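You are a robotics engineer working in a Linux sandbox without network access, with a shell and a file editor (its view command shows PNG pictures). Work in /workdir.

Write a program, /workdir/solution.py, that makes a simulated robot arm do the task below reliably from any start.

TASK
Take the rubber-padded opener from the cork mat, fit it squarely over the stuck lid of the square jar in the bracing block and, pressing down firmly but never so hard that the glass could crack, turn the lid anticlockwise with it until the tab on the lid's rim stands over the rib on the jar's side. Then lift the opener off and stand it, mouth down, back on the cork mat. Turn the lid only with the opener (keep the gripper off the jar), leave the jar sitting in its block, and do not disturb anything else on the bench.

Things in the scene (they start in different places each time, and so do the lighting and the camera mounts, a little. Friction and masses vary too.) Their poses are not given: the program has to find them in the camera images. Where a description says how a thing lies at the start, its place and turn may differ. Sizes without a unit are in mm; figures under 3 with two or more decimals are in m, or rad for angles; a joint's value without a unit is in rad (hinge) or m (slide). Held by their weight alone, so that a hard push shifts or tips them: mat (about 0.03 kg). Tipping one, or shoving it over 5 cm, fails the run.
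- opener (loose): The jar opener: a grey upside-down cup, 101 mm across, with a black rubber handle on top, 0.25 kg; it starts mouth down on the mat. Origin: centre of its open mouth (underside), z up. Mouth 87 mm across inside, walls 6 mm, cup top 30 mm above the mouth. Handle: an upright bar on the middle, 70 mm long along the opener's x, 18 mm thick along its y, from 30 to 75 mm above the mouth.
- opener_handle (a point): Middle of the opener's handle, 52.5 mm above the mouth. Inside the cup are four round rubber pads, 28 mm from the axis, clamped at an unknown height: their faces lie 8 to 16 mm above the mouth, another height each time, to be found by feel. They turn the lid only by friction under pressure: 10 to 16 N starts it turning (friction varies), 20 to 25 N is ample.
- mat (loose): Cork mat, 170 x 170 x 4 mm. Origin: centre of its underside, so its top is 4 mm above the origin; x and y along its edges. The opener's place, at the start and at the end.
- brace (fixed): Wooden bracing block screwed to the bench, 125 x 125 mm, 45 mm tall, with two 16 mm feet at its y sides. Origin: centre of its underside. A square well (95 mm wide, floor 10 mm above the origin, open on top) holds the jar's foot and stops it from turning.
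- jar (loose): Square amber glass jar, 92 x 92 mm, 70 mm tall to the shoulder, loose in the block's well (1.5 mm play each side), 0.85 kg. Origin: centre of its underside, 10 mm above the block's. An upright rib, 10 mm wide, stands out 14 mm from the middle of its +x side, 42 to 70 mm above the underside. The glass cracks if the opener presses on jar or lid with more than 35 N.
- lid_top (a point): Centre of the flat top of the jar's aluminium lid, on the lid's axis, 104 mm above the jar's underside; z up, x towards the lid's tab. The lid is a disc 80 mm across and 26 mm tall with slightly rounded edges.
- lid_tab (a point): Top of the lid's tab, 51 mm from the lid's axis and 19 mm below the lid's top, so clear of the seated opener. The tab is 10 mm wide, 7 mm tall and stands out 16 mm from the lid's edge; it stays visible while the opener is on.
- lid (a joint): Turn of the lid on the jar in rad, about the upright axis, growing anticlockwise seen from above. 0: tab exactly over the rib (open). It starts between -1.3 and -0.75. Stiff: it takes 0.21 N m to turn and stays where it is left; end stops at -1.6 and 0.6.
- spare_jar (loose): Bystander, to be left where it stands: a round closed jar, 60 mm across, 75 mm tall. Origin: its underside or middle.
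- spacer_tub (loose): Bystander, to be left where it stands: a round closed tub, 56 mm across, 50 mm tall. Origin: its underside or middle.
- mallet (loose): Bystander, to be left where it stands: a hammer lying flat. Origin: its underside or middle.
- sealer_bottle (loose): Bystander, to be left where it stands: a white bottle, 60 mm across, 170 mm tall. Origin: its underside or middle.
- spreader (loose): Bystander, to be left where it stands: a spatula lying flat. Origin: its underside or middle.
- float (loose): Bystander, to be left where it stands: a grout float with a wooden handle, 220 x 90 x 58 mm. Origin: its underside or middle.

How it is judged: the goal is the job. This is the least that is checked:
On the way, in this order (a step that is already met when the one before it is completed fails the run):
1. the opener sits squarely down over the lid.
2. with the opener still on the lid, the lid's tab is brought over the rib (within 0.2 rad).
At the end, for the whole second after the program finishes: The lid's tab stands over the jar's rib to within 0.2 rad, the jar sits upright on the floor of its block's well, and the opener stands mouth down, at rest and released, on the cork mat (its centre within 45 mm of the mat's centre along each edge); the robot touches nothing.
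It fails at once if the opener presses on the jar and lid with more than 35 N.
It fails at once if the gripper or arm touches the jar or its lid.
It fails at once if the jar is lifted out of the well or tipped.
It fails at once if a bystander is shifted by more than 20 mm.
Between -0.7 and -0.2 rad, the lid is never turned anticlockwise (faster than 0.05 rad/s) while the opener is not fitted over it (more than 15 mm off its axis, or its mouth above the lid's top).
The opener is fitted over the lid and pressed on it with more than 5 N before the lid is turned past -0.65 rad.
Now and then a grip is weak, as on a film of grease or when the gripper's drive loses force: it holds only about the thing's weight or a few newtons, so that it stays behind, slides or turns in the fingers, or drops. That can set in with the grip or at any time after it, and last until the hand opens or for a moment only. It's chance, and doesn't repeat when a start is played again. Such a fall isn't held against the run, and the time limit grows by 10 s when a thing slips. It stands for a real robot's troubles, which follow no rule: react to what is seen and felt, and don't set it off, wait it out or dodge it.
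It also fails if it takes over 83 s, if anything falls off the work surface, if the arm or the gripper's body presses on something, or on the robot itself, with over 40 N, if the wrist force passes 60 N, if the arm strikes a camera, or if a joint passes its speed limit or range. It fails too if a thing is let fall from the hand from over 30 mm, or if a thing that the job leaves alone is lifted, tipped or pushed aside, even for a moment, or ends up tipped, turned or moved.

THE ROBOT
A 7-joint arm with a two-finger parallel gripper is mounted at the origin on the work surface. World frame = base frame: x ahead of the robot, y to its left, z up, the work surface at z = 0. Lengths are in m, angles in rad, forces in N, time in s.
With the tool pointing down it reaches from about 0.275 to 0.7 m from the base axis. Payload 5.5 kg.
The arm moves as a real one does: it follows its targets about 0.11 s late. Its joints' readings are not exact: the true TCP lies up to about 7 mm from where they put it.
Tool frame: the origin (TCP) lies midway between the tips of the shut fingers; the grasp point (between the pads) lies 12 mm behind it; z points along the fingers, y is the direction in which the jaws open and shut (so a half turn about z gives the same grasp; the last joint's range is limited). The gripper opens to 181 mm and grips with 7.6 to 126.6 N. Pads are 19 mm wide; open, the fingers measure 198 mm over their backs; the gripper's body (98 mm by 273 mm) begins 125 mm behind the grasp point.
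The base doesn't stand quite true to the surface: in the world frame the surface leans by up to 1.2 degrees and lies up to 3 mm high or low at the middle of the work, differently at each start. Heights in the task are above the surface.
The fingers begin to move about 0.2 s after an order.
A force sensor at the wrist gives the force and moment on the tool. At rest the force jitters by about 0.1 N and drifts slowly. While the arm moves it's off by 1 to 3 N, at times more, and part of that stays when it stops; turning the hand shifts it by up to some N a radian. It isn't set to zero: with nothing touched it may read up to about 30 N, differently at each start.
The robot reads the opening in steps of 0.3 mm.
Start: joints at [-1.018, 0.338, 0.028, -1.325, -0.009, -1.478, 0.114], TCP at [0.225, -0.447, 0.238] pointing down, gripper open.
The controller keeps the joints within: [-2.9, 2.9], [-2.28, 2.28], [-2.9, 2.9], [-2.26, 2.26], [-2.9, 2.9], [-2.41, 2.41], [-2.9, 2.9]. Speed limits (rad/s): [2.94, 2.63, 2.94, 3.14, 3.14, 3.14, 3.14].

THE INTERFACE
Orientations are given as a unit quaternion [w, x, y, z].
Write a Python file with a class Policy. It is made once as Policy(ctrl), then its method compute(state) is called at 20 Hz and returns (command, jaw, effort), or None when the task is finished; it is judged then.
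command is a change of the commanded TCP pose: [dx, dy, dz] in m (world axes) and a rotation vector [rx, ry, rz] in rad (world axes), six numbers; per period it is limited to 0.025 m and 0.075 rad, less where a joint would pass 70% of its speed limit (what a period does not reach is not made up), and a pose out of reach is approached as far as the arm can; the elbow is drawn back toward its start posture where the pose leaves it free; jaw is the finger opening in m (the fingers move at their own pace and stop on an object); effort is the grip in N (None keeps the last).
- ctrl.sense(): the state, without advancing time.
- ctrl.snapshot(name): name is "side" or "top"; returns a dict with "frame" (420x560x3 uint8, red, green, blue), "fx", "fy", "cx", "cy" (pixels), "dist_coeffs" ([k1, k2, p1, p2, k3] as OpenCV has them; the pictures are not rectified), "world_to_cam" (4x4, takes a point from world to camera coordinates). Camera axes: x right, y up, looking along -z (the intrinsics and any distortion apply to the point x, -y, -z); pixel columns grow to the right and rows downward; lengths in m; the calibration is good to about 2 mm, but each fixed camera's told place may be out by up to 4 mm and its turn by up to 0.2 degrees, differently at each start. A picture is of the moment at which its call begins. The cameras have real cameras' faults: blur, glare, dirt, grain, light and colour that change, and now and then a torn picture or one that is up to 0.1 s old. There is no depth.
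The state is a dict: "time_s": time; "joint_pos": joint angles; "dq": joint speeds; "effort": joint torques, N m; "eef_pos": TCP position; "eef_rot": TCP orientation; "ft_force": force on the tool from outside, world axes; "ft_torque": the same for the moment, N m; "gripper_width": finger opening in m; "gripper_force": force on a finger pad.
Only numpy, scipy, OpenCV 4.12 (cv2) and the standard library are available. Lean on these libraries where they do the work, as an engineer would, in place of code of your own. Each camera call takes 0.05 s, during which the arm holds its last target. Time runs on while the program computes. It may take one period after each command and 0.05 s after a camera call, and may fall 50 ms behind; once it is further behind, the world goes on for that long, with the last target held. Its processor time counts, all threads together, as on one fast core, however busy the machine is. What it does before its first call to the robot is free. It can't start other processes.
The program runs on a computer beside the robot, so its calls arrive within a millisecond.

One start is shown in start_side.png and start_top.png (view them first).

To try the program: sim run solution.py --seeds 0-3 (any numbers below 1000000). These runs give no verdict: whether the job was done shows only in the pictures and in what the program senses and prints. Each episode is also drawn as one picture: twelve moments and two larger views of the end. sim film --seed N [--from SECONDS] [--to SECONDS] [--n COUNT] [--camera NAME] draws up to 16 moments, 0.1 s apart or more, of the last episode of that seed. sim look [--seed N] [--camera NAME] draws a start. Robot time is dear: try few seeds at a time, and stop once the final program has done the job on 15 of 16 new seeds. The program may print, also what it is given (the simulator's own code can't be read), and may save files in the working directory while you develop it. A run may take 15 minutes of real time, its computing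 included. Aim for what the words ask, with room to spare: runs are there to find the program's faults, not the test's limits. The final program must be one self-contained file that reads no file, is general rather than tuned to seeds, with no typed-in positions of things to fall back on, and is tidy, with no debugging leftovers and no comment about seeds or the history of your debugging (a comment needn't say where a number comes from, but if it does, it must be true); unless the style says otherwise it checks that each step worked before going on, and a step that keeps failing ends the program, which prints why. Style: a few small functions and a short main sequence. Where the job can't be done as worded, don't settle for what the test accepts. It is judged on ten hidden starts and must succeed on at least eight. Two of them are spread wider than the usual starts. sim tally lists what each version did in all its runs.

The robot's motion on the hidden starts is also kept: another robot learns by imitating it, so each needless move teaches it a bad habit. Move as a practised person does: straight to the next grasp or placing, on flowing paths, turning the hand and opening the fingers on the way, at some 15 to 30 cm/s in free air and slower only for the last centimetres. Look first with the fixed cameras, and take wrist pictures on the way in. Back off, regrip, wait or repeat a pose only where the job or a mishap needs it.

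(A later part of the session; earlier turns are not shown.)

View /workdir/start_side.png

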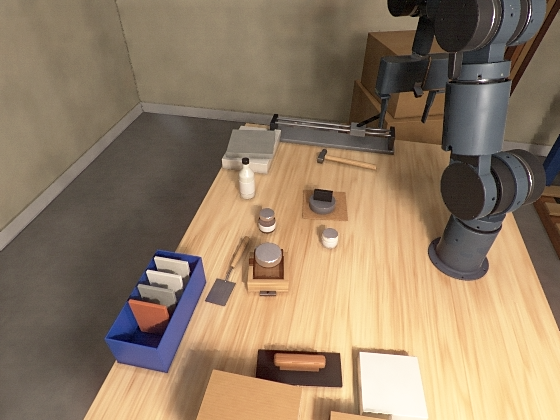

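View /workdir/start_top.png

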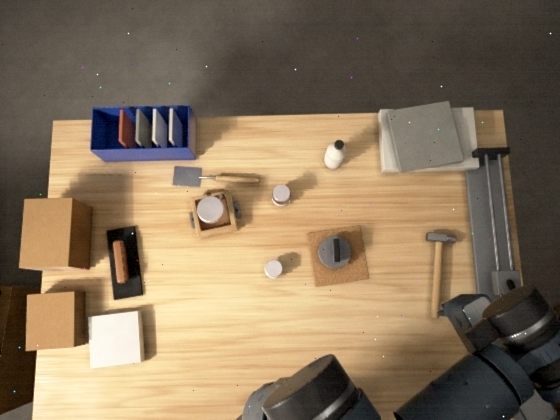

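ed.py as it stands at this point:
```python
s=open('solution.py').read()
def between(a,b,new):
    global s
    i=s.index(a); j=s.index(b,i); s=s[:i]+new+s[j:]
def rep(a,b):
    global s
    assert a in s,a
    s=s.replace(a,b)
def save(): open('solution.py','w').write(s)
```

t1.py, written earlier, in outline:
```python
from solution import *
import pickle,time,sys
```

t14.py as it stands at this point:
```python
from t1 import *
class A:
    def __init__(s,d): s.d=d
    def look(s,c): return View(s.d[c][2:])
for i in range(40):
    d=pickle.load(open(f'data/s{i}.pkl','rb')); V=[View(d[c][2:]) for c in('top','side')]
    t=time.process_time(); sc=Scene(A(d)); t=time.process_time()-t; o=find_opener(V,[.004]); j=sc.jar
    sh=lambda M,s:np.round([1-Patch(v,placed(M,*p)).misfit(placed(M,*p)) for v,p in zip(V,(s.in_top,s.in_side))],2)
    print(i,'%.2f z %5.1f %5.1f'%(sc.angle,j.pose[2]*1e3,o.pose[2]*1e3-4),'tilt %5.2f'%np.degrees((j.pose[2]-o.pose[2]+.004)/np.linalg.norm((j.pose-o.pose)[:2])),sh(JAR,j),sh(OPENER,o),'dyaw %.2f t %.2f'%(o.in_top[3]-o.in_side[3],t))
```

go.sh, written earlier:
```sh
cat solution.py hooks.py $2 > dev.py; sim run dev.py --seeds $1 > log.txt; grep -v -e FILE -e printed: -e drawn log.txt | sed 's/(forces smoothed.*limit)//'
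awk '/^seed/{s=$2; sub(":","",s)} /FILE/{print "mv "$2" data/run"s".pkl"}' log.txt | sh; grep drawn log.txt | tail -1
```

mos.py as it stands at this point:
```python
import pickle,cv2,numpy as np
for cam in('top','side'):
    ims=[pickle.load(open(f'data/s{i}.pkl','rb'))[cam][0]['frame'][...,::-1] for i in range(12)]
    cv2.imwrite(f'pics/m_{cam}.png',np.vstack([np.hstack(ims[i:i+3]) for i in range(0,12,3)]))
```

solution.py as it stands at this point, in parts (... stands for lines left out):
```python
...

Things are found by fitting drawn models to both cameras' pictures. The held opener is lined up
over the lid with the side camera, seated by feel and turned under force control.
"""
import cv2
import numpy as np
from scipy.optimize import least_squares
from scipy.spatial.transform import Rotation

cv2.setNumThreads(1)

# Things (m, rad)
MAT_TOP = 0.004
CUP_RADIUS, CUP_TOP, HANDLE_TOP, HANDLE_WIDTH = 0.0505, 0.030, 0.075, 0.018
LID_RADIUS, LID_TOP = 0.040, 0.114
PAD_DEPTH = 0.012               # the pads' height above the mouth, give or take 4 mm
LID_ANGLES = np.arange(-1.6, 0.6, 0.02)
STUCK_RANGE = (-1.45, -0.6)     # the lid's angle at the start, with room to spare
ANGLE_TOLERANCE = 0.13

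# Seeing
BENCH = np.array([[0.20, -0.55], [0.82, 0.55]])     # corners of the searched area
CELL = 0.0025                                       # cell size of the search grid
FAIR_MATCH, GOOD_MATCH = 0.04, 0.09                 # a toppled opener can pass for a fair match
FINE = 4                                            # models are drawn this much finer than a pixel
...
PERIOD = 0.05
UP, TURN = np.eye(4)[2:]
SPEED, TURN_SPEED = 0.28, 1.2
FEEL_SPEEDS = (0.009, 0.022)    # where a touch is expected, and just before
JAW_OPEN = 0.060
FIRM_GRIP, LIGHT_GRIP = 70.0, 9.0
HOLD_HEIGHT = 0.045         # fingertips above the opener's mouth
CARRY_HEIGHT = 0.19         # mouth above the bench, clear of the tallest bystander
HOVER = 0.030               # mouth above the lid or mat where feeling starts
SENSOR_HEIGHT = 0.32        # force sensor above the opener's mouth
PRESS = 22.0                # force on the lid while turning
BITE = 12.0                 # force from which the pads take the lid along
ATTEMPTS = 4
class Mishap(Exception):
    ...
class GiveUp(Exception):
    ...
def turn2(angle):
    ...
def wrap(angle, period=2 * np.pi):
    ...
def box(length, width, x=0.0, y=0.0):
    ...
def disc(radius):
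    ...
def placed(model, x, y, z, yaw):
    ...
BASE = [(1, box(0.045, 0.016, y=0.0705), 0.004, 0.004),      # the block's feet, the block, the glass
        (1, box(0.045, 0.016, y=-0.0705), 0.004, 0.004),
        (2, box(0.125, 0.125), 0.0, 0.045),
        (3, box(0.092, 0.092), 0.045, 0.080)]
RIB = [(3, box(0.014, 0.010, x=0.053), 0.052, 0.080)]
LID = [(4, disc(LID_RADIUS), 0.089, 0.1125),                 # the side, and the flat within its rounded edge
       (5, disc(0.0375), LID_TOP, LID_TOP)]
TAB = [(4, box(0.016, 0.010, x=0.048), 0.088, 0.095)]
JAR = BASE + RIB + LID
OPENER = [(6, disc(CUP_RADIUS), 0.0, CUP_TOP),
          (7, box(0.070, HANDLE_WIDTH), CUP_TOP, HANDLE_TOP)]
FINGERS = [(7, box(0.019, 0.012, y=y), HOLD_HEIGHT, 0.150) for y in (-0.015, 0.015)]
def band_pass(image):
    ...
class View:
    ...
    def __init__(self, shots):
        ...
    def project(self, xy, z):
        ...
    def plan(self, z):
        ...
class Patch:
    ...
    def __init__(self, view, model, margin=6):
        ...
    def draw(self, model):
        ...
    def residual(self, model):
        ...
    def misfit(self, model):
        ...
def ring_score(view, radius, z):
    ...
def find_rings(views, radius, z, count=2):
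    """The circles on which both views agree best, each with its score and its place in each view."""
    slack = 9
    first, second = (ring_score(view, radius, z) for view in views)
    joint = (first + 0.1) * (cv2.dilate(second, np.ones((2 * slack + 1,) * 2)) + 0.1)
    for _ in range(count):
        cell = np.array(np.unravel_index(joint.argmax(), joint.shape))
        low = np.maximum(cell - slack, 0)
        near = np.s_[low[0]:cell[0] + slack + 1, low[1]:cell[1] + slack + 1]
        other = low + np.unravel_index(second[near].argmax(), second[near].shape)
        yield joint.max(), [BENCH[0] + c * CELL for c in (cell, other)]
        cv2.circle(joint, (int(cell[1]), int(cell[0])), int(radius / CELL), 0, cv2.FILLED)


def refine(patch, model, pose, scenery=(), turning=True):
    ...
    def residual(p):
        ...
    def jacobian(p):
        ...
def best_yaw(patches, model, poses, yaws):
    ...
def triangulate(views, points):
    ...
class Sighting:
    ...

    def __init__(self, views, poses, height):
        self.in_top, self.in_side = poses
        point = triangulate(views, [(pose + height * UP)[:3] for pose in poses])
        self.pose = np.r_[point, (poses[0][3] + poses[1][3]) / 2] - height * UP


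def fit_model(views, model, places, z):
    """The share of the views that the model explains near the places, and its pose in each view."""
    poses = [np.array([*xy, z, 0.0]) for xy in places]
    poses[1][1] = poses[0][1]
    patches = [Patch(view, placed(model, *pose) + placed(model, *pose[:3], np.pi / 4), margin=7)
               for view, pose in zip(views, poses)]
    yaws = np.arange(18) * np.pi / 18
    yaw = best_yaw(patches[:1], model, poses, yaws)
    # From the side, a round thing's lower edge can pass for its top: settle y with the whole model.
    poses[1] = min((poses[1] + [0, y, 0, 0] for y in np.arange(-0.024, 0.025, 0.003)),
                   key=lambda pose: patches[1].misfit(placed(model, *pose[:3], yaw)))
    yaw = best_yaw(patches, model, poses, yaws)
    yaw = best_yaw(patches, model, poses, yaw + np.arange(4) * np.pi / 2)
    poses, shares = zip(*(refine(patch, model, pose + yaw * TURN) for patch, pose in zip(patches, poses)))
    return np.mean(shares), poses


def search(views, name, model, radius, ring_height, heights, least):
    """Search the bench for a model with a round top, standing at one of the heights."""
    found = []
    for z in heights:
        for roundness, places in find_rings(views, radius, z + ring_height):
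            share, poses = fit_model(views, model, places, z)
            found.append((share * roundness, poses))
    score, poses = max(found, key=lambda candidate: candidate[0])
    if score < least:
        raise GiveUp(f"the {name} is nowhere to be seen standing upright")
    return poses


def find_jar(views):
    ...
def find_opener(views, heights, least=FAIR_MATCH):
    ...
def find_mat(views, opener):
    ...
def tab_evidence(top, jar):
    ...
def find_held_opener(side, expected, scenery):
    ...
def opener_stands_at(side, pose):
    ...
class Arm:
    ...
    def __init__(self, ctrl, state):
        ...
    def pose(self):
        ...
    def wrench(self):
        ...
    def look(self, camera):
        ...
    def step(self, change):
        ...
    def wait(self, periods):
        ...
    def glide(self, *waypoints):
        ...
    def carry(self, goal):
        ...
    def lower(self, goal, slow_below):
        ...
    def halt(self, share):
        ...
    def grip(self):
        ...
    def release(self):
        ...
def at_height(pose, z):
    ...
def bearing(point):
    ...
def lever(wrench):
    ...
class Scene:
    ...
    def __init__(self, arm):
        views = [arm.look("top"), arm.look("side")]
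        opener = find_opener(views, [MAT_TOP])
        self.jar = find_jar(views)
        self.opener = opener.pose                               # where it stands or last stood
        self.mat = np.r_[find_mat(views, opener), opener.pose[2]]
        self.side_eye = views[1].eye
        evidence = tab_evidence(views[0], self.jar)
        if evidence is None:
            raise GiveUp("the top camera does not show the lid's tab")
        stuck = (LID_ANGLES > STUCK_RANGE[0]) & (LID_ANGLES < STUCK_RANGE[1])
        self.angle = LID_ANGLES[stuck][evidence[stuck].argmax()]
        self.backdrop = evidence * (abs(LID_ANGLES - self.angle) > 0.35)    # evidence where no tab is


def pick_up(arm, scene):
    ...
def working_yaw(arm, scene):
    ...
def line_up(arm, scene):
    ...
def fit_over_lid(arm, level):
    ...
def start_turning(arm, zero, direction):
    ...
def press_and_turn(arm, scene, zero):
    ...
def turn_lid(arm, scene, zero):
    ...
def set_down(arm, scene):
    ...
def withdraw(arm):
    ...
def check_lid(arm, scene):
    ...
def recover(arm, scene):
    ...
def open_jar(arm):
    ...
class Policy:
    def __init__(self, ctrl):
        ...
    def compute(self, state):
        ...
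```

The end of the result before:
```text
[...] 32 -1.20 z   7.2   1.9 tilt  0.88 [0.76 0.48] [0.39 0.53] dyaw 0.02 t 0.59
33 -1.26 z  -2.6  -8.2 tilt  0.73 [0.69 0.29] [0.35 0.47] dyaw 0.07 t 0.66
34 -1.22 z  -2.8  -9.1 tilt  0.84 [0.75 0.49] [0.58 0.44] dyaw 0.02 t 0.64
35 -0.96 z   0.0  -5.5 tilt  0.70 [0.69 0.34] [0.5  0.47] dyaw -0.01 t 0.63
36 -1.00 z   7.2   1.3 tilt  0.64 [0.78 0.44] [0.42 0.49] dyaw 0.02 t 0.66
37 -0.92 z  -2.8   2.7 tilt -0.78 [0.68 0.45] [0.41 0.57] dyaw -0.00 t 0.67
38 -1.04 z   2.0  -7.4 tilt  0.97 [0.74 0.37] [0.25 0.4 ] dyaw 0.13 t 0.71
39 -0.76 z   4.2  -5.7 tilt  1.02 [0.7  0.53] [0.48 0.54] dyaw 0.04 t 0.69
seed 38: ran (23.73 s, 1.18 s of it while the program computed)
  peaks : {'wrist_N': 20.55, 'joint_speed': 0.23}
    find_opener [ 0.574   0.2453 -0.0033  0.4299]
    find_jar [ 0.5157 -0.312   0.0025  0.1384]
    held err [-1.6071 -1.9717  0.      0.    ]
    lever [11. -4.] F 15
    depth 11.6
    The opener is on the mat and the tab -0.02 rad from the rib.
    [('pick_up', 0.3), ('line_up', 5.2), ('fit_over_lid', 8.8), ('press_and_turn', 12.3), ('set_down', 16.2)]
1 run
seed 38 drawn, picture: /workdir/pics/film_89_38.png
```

```bash
cd /workdir; python3 - <<'E'
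from ed import *
between("def fit_model","def search",'''def fit_model(views, model, places, z):
    """The share of the views that the model explains near the places, and its pose in each view."""
    poses = [np.array([*xy, z, 0.0]) for xy in places]
    patches = [Patch(view, placed(model, *pose) + placed(model, *pose[:3], np.pi / 4))
               for view, pose in zip(views, poses)]
    yaw = best_yaw(patches, model, poses, np.arange(18) * np.pi / 18)
    yaw = best_yaw(patches, model, poses, yaw + np.arange(4) * np.pi / 2)
    in_top, top_share = refine(patches[0], model, poses[0] + yaw * TURN)
    # From the side, a round wall's lower edge can pass for its upper one, so try that too.
    sight = poses[1][:3] + [0, 0, model[-1][3]] - views[1].eye
    behind = np.r_[WALL * sight[:2] / -sight[2], 0, 0]
    in_side, side_share = max((refine(patches[1], model, poses[1] + in_top[3] * TURN + k * behind) for k in (0, 1)),
                              key=lambda fit: fit[1])
    return (top_share + side_share) / 2, (in_top, in_side)


''')
rep("    first, second = (ring_score(view, radius, z) for view in views)\n","    first = ring_score(views[0], radius, z)\n    second = 0.65 * ring_score(views[1], radius, z) + 0.45 * ring_score(views[1], radius, z - WALL)\n")
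rep("PAD_DEPTH = 0.012 ","WALL = 0.027                    # about the height of both the lid's and the cup's round wall\nPAD_DEPTH = 0.012 ")
save()
E
cat > t15.py <<'E'
from t1 import *
import glob
sets=[(f's{i}{k}',[View(pickle.load(open(f'data/s{i}.pkl','rb'))[c][sl]) for c in('top','side')]) for i in range(40) for k,sl in(('a',np.s_[:3]),('b',np.s_[2:]))]
sets+=[(f,[View(p[3]) for p in pickle.load(open(f,'rb'))['pics'][:2]]) for f in glob.glob('data/run*.pkl')]
R=[]
for n,V in sets:
    j=find_jar(V);o=find_opener(V,[.004]); row=[(j.pose[2]-o.pose[2]+.004)*1e3]
    for M,r,h,z,s in((JAR,.04,.114,0,j),(OPENER,.0505,.03,.004,o)):
        c=[(ro*fit_model(V,M,p,z)[0],p) for ro,p in find_rings(V,r,z+h)]
        p=search(V,'',M,r,h,[z],0)[1]; pa=Patch(V[1],placed(M,*p),9); si=p[:3]+[0,0,M[-1][3]]-V[1].eye; b=np.r_[WALL*si[:2]/-si[2],0,0]
        row+=[c[0][0],c[1][0],np.linalg.norm(c[0][1][1]-p[:2])*1e3,(1-pa.misfit(placed(M,*p)))-max(refine(pa,M,p+k*b)[1] for k in(-1,1))]
    R.append(row)
print('dz | jar score, runner-up, ring-vs-fit mm, margin | opener ...');print(np.percentile(R,[0,5,50,95,100],axis=0).round(2))
E
OMP_NUM_THREADS=1 python3 t15.py
```

```text
dz | jar score, runner-up, ring-vs-fit mm, margin | opener ...
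[[-6.63  0.26  0.01  0.03  0.04  0.1   0.01  0.    0.1 ]
 [-5.36  0.28  0.01  0.56  0.16  0.12  0.01  0.29  0.14]
 [ 3.    0.38  0.02  1.58  0.22  0.2   0.02  1.4   0.28]
 [11.73  0.46  0.05  4.59  0.31  0.31  0.04  2.85  0.41]
 [14.06  0.56  0.06  5.45  0.37  0.31  0.09  6.08  0.45]]
```

```bash
cd /workdir; sim run solution.py --seeds 1000-1007 | grep -v printed: | sed 's/(forces smoothed.*limit)//'
```

```text
seed 1000: ran (23.48 s, 1.33 s of it while the program computed)
  peaks : {'wrist_N': 25.71, 'joint_speed': 0.37}
    Mishap: the handle slides in the fingers under the pressure.
    The opener is on the mat and the tab +0.02 rad from the rib.
seed 1001: ran (21.25 s, 1.15 s of it while the program computed)
  peaks : {'wrist_N': 20.36, 'joint_speed': 0.23}
    The opener is on the mat and the tab +0.00 rad from the rib.
seed 1002: ran (21.67 s, 1.27 s of it while the program computed)
  peaks : {'wrist_N': 20.68, 'joint_speed': 0.24}
    The opener is on the mat and the tab -0.02 rad from the rib.
seed 1003: ran (41.77 s, 1.52 s of it while the program computed)
  peaks : {'wrist_N': 22.07, 'joint_speed': 0.33}
    The opener is on the mat and the tab +0.42 rad from the rib.
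    The opener is on the mat and the tab -0.06 rad from the rib.
seed 1004: ran (25.16 s, 1.21 s of it while the program computed)
  peaks : {'wrist_N': 22.56, 'joint_speed': 0.25}
    The opener is on the mat and the tab +0.00 rad from the rib.
seed 1005: ran (23.27 s, 1.23 s of it while the program computed)
  peaks : {'wrist_N': 21.28, 'joint_speed': 0.32}
    The opener is on the mat and the tab -0.06 rad from the rib.
seed 1006: ran (21.09 s, 1.19 s of it while the program computed)
  peaks : {'wrist_N': 20.2, 'joint_speed': 0.43}
    The opener is on the mat and the tab +0.02 rad from the rib.
seed 1007: ran (23.05 s, 1.2 s of it while the program computed)
  peaks : {'wrist_N': 19.94, 'joint_speed': 0.24}
    The opener is on the mat and the tab +0.02 rad from the rib.
seed 1000 drawn, picture: /workdir/pics/film_97_1000.png
seed 1001 drawn, picture: /workdir/pics/film_97_1001.png
seed 1002 drawn, picture: /workdir/pics/film_97_1002.png
seed 1003 drawn, picture: /workdir/pics/film_97_1003.png
seed 1004 drawn, picture: /workdir/pics/film_97_1004.png
seed 1005 drawn, picture: /workdir/pics/film_97_1005.png
seed 1006 drawn, picture: /workdir/pics/film_97_1006.png
seed 1007 drawn, picture: /workdir/pics/film_97_1007.png
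8 run
```

```bash
cd /workdir; sh go.sh 1003; cat > t16.py <<'E'
from t1 import *
D=pickle.load(open(f'data/run{sys.argv[1]}.pkl','rb')); V=[View(p[3]) for p in D['pics']]; j=find_jar(V[:2]); ims=[]
for v,p in zip(V,D['pics']):
    if p[0]=='top':
        e=tab_evidence(v,j); print(None if e is None else e[::3].round().astype(int))
        ims.append(overlay(v,[(0,j.pose[None,:2],0,0)],7,32))
ims.append(overlay(V[1],[(0,j.pose[None,:2],0,0)],7,32)); print(j.in_top,j.in_side)
cv2.imwrite('pics/o.png',np.hstack(ims))
E
python3 t16.py 1003
```

View /workdir/pics/o.png

```text
seed 1003: ran (41.71 s, 1.56 s of it while the program computed)
  peaks : {'wrist_N': 21.59, 'joint_speed': 0.33}
    find_opener [0.6206 0.2623 0.006  1.3298]
    find_jar [ 0.4738 -0.2844 -0.0006  0.1475]
    held err [2.8474 1.419  6.     0.    ]
    depth 12.4
    The opener is on the mat and the tab +0.42 rad from the rib.
    held err [ 3.8211 -1.5514  0.      0.    ]
    depth 13.7
    The opener is on the mat and the tab -0.04 rad from the rib.
    [('pick_up', 0.3), ('line_up', 5.3), ('fit_over_lid', 8.9), ('press_and_turn', 12.5), ('set_down', 17.4), ('pick_up', 23.5), ('line_up', 24.8), ('fit_over_lid', 28.4), ('press_and_turn', 32.1), ('set_down', 34.4)]
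1 run
seed 1003 drawn, picture: /workdir/pics/film_98_1003.png
[-1  1  3  4  4  3  2  2  3  4  4  4  4  4  4  4  3  2  0 -1 -1 -1 -1 -1 -2 -4 -6 -7 -7 -5 -3  0  1  1  0  0  0]
[ -1   1   3   4   4   3   2   1   1   1   0   0   2   4   5   6   4   2   0  -1  -1   0   0   0  -1  -4  -7 -10 -11  -9  -4   1   7  11  11   9   5]
[-1  0  2  4  4  3  2  1  0  0 -1 -1  0  1  3  4  4  2  0 -2 -4 -5 -4 -2  3  6  7  3 -1 -4 -5 -3 -1 -1  0  0 -1]
[ 0.476  -0.2843  0.      0.1651] [ 0.4716 -0.2833  0.      0.1299]
```

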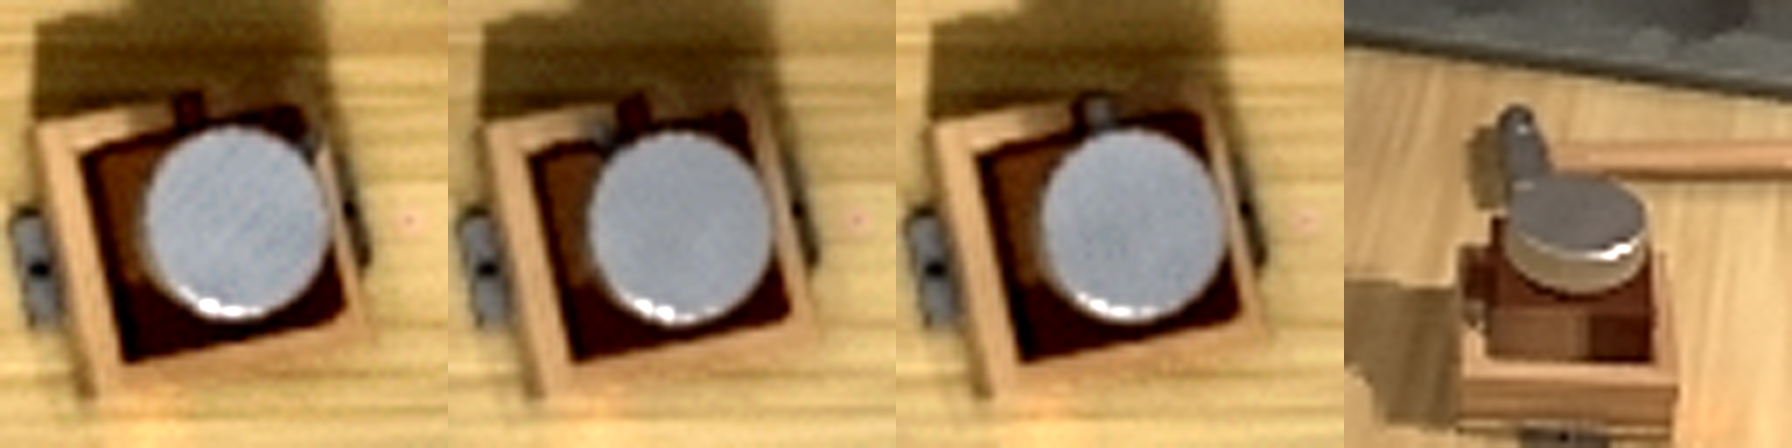

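```bash
cd /workdir; python3 - <<'E'
from ed import *
between("        stuck = (","        self.backdrop",'''        # A clear tab decides the weighted mean alone; a faint one leaves it near the middle of the range.
        unlikely = (LID_ANGLES < STUCK_RANGE[0]) | (LID_ANGLES > STUCK_RANGE[1])
        self.angle = softmax(evidence - 3 * unlikely - 30 * (LID_ANGLES > -0.55)) @ LID_ANGLES
''')
between("STUCK_RANGE =","ANGLE_TOL","STUCK_RANGE = (-1.33, -0.72)    # the lid's angle at the start\n")
rep("import Rotation\n","import Rotation\nfrom scipy.special import softmax\n")
save()
E
OMP_NUM_THREADS=1 python3 t14.py | awk '{printf "%s ",$2}'; echo;  sim run solution.py --seeds 1003 | grep -v printed:; sim run solution.py --seeds 2000-2007 | grep -v printed: | sed 's/(forces smoothed.*limit)//'
```

```text
-0.98 -1.05 -0.91 -0.92 -0.78 -0.99 -1.18 -0.87 -0.95 -0.88 -0.87 -0.96 -0.77 -1.22 -0.93 -1.13 -1.17 -0.96 -0.90 -1.05 -1.30 -1.18 -1.20 -0.93 -1.10 -0.87 -0.84 -1.12 -0.99 -1.04 -0.90 -1.11 -1.20 -1.26 -1.22 -0.95 -1.01 -0.91 -1.06 -0.76 
seed 1003: ran (24.11 s, 1.16 s of it while the program computed)
  peaks (forces smoothed over 0.04 s; joint_speed as a share of its limit): {'wrist_N': 19.85, 'joint_speed': 0.33}
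    The opener is on the mat and the tab -0.02 rad from the rib.
seed 1003 drawn, picture: /workdir/pics/film_99_1003.png
1 run
seed 2000: ran (20.77 s, 1.18 s of it while the program computed)
  peaks : {'wrist_N': 20.48, 'joint_speed': 0.36}
    The opener is on the mat and the tab +0.02 rad from the rib.
seed 2001: ran (22.35 s, 1.3 s of it while the program computed)
  peaks : {'wrist_N': 19.79, 'joint_speed': 0.25}
    The opener is on the mat and the tab -0.06 rad from the rib.
seed 2002: ran (19.99 s, 1.14 s of it while the program computed)
  peaks : {'wrist_N': 20.39, 'joint_speed': 0.27}
    The opener is on the mat and the tab +0.02 rad from the rib.
seed 2003: ran (21.02 s, 1.23 s of it while the program computed)
  peaks : {'wrist_N': 20.9, 'joint_speed': 0.29}
    The opener is on the mat and the tab +0.02 rad from the rib.
seed 2004: ran (22.97 s, 1.12 s of it while the program computed)
  peaks : {'wrist_N': 20.44, 'joint_speed': 0.48}
    The opener is on the mat and the tab -0.02 rad from the rib.
seed 2005: ran (23.29 s, 1.04 s of it while the program computed)
  peaks : {'wrist_N': 20.62, 'joint_speed': 0.23}
    Mishap: the opener slipped in the fingers.
    The opener is on the mat and the tab +0.00 rad from the rib.
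seed 2006: ran (22.86 s, 1.26 s of it while the program computed)
  peaks : {'wrist_N': 20.65, 'joint_speed': 0.3}
    The opener is on the mat and the tab -0.04 rad from the rib.
seed 2007: ran (20.71 s, 1.16 s of it while the program computed)
  peaks : {'wrist_N': 19.29, 'joint_speed': 0.48}
    The opener is on the mat and the tab -0.02 rad from the rib.
seed 2000 drawn, picture: /workdir/pics/film_107_2000.png
seed 2001 drawn, picture: /workdir/pics/film_107_2001.png
seed 2002 drawn, picture: /workdir/pics/film_107_2002.png
seed 2003 drawn, picture: /workdir/pics/film_107_2003.png
seed 2004 drawn, picture: /workdir/pics/film_107_2004.png
seed 2005 drawn, picture: /workdir/pics/film_107_2005.png
seed 2006 drawn, picture: /workdir/pics/film_107_2006.png
seed 2007 drawn, picture: /workdir/pics/film_107_2007.png
8 run
```

```bash
cd /workdir; sim run solution.py --seeds 2008-2015 | grep -v -e printed: -e drawn | sed 's/(forces smoothed.*limit)//'
python3 - <<'E'
import cv2,glob,numpy as np
ims=[]
for s in range(2000,2016):
    f=cv2.imread(glob.glob(f'pics/film_*_{s}.png')[0]); a=np.hstack([f[790:1030,130:470],f[790:1030,820:1010]]); cv2.putText(a,str(s),(3,18),0,.6,(0,0,255),2); ims.append(a)
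cv2.imwrite('pics/o.png',np.vstack([np.hstack(ims[i:i+4]) for i in range(0,16,4)]))
E
sim tally | tail -12
```

View /workdir/pics/o.png

View /workdir/pics/film_107_2005.png

```text
seed 2008: ran (20.66 s, 1.11 s of it while the program computed)
  peaks : {'wrist_N': 20.27, 'joint_speed': 0.4}
    The opener is on the mat and the tab -0.02 rad from the rib.
seed 2009: ran (23.13 s, 1.13 s of it while the program computed)
  peaks : {'wrist_N': 20.33, 'joint_speed': 0.25}
    The opener is on the mat and the tab +0.02 rad from the rib.
seed 2010: ran (21.11 s, 1.01 s of it while the program computed)
  peaks : {'wrist_N': 20.14, 'joint_speed': 0.23}
    The opener is on the mat and the tab +0.02 rad from the rib.
seed 2011: ran (19.93 s, 1.23 s of it while the program computed)
  peaks : {'wrist_N': 20.63, 'joint_speed': 0.23}
    The opener is on the mat and the tab +0.04 rad from the rib.
seed 2012: ran (47.6 s, 1.6 s of it while the program computed)
  peaks : {'wrist_N': 22.11, 'joint_speed': 0.32}
    The opener is on the mat and the tab -0.14 rad from the rib.
    The opener is on the mat and the tab -0.04 rad from the rib.
seed 2013: ran (19.94 s, 1.19 s of it while the program computed)
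  peaks : {'wrist_N': 20.77, 'joint_speed': 0.22}
    The opener is on the mat and the tab +0.02 rad from the rib.
seed 2014: ran (42.18 s, 1.48 s of it while the program computed)
  peaks : {'wrist_N': 20.0, 'joint_speed': 0.27}
    Mishap: the handle slides in the fingers under the pressure.
    The opener is on the mat and the tab +0.16 rad from the rib.
    The opener is on the mat and the tab +0.00 rad from the rib.
seed 2015: ran (20.13 s, 1.23 s of it while the program computed)
  peaks : {'wrist_N': 19.49, 'joint_speed': 0.35}
    The opener is on the mat and the tab +0.00 rad from the rib.
8 run
version 12, dev.py: 8 runs, on seeds 6-13; peak wrist force 23 N, highest fall 1 mm, largest shift of a thing to be left alone 0 mm
version 13, dev.py: 1 runs, on seeds 14; peak wrist force 21 N, highest fall 0 mm, largest shift of a thing to be left alone 0 mm
version 14, dev.py: 1 runs, on seeds 15; peak wrist force 21 N, highest fall 0 mm, largest shift of a thing to be left alone 0 mm
version 15, dev.py: 1 runs, on seeds 16; peak wrist force 64 N, highest fall 38 mm, largest shift of a thing to be left alone 7 mm
version 16, dev.py: 1 runs, on seeds 16; peak wrist force 5 N, highest fall 51 mm, largest shift of a thing to be left alone 11 mm
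version 17, dev.py: 1 runs, on seeds 17; peak wrist force 20 N, highest fall 108 mm, largest shift of a thing to be left alone 44 mm
version 18, dev.py: 1 runs, on seeds 18; peak wrist force 20 N, highest fall 150 mm, largest shift of a thing to be left alone 0 mm
version 19, dev.py: 3 runs, on seeds 16,21,38; peak wrist force 33 N, highest fall 0 mm, largest shift of a thing to be left alone 0 mm
version 20, dev.py: 1 runs, on seeds 38; peak wrist force 21 N, highest fall 0 mm, largest shift of a thing to be left alone 0 mm
version 21, solution.py: 8 runs, on seeds 1000-1007; peak wrist force 26 N, highest fall 0 mm, largest shift of a thing to be left alone 0 mm
version 22, dev.py: 1 runs, on seeds 1003; peak wrist force 22 N, highest fall 0 mm, largest shift of a thing to be left alone 0 mm
version 23, solution.py as it stands: 17 runs, on seeds 1003,2000-2015; peak wrist force 22 N, highest fall 1 mm, largest shift of a thing to be left alone 0 mm
```

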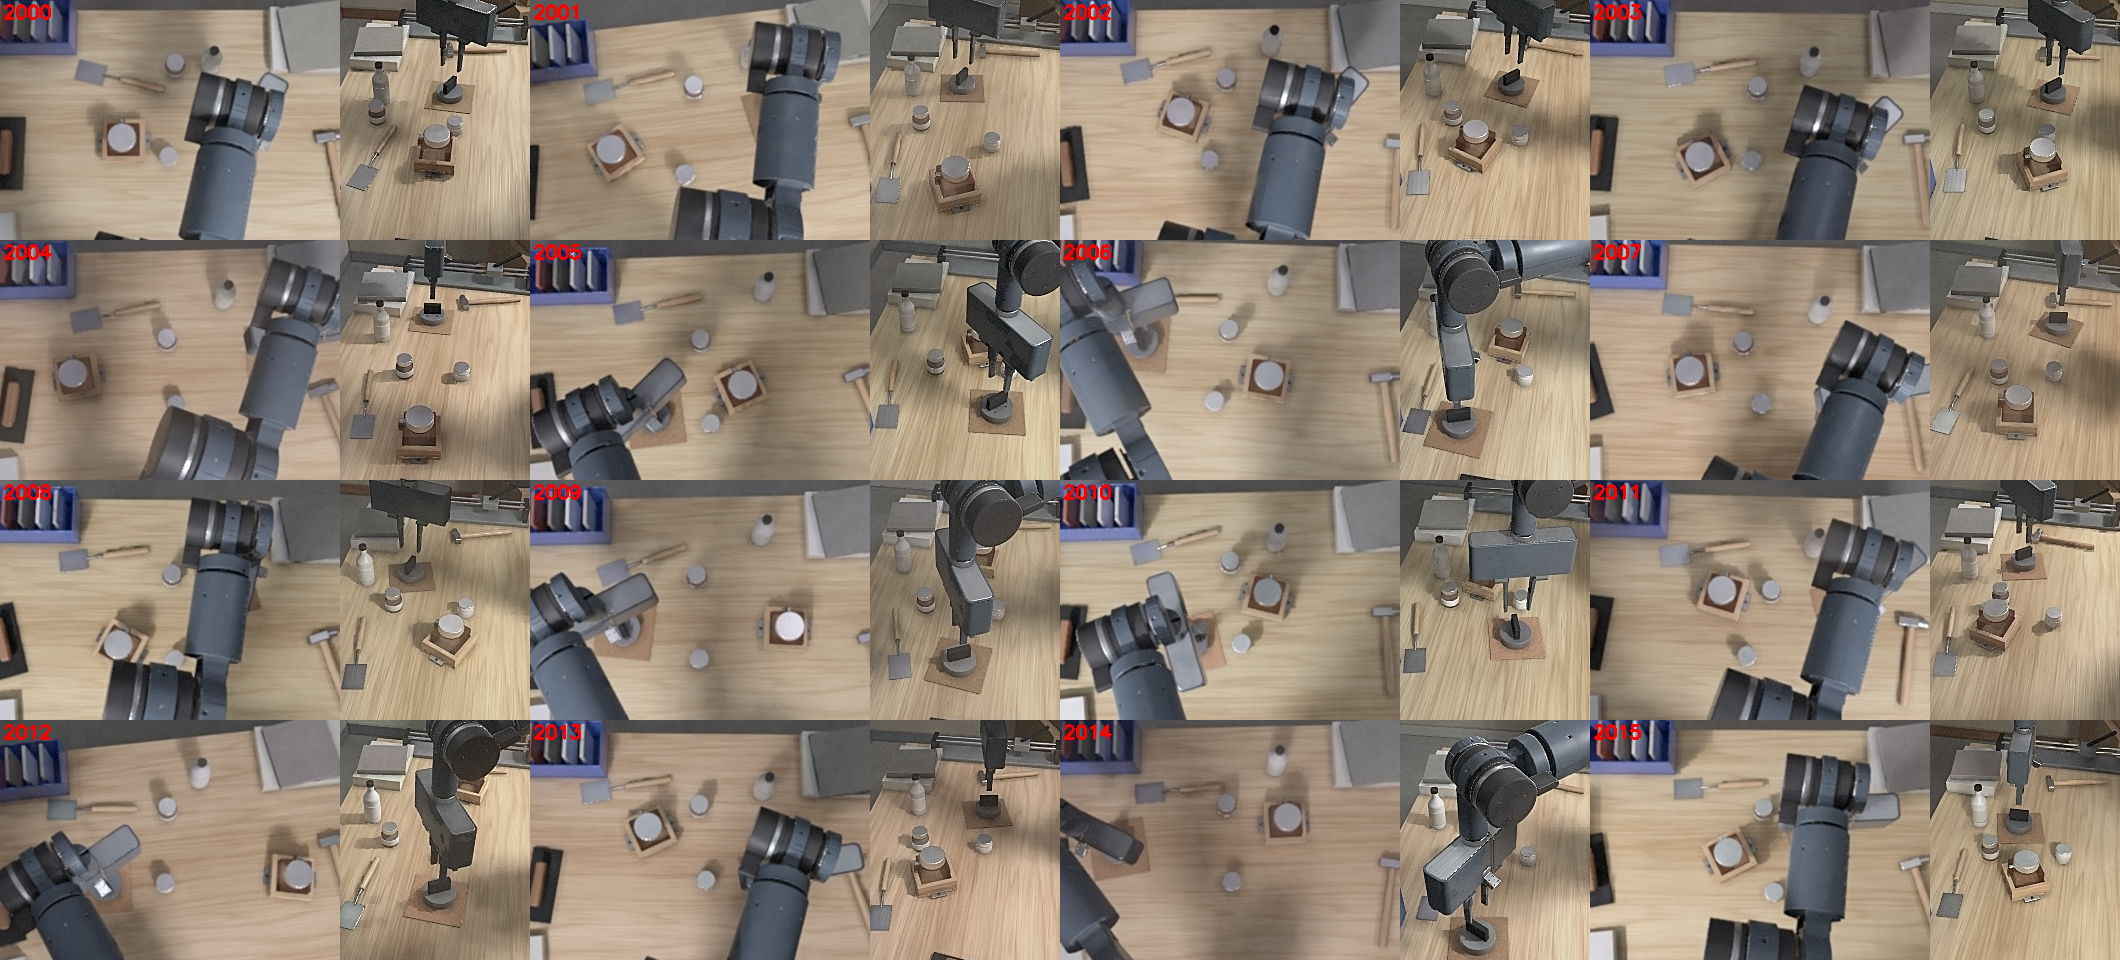

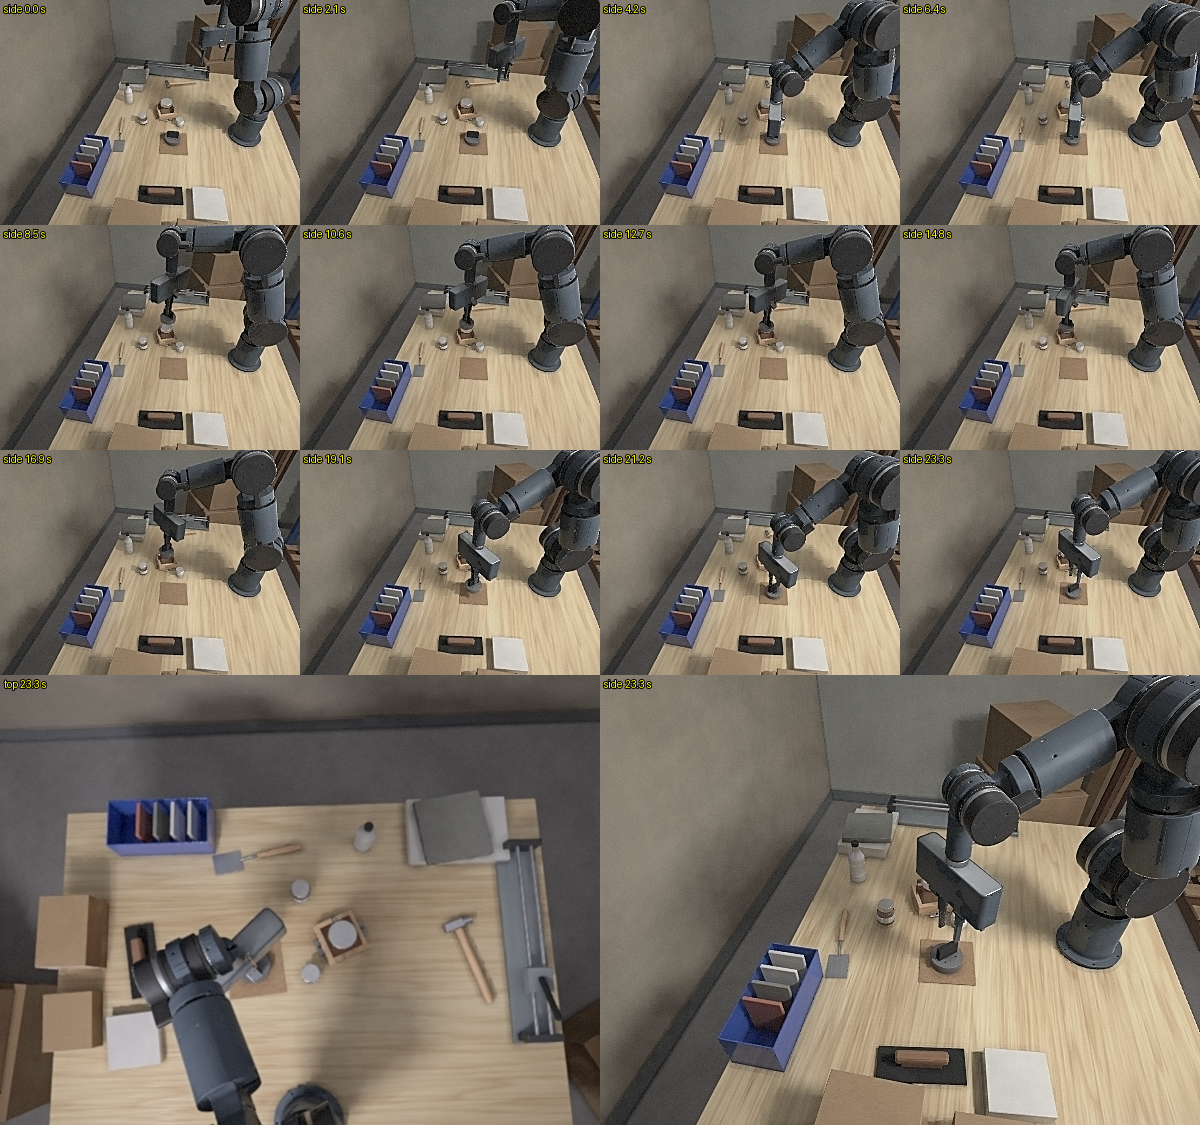

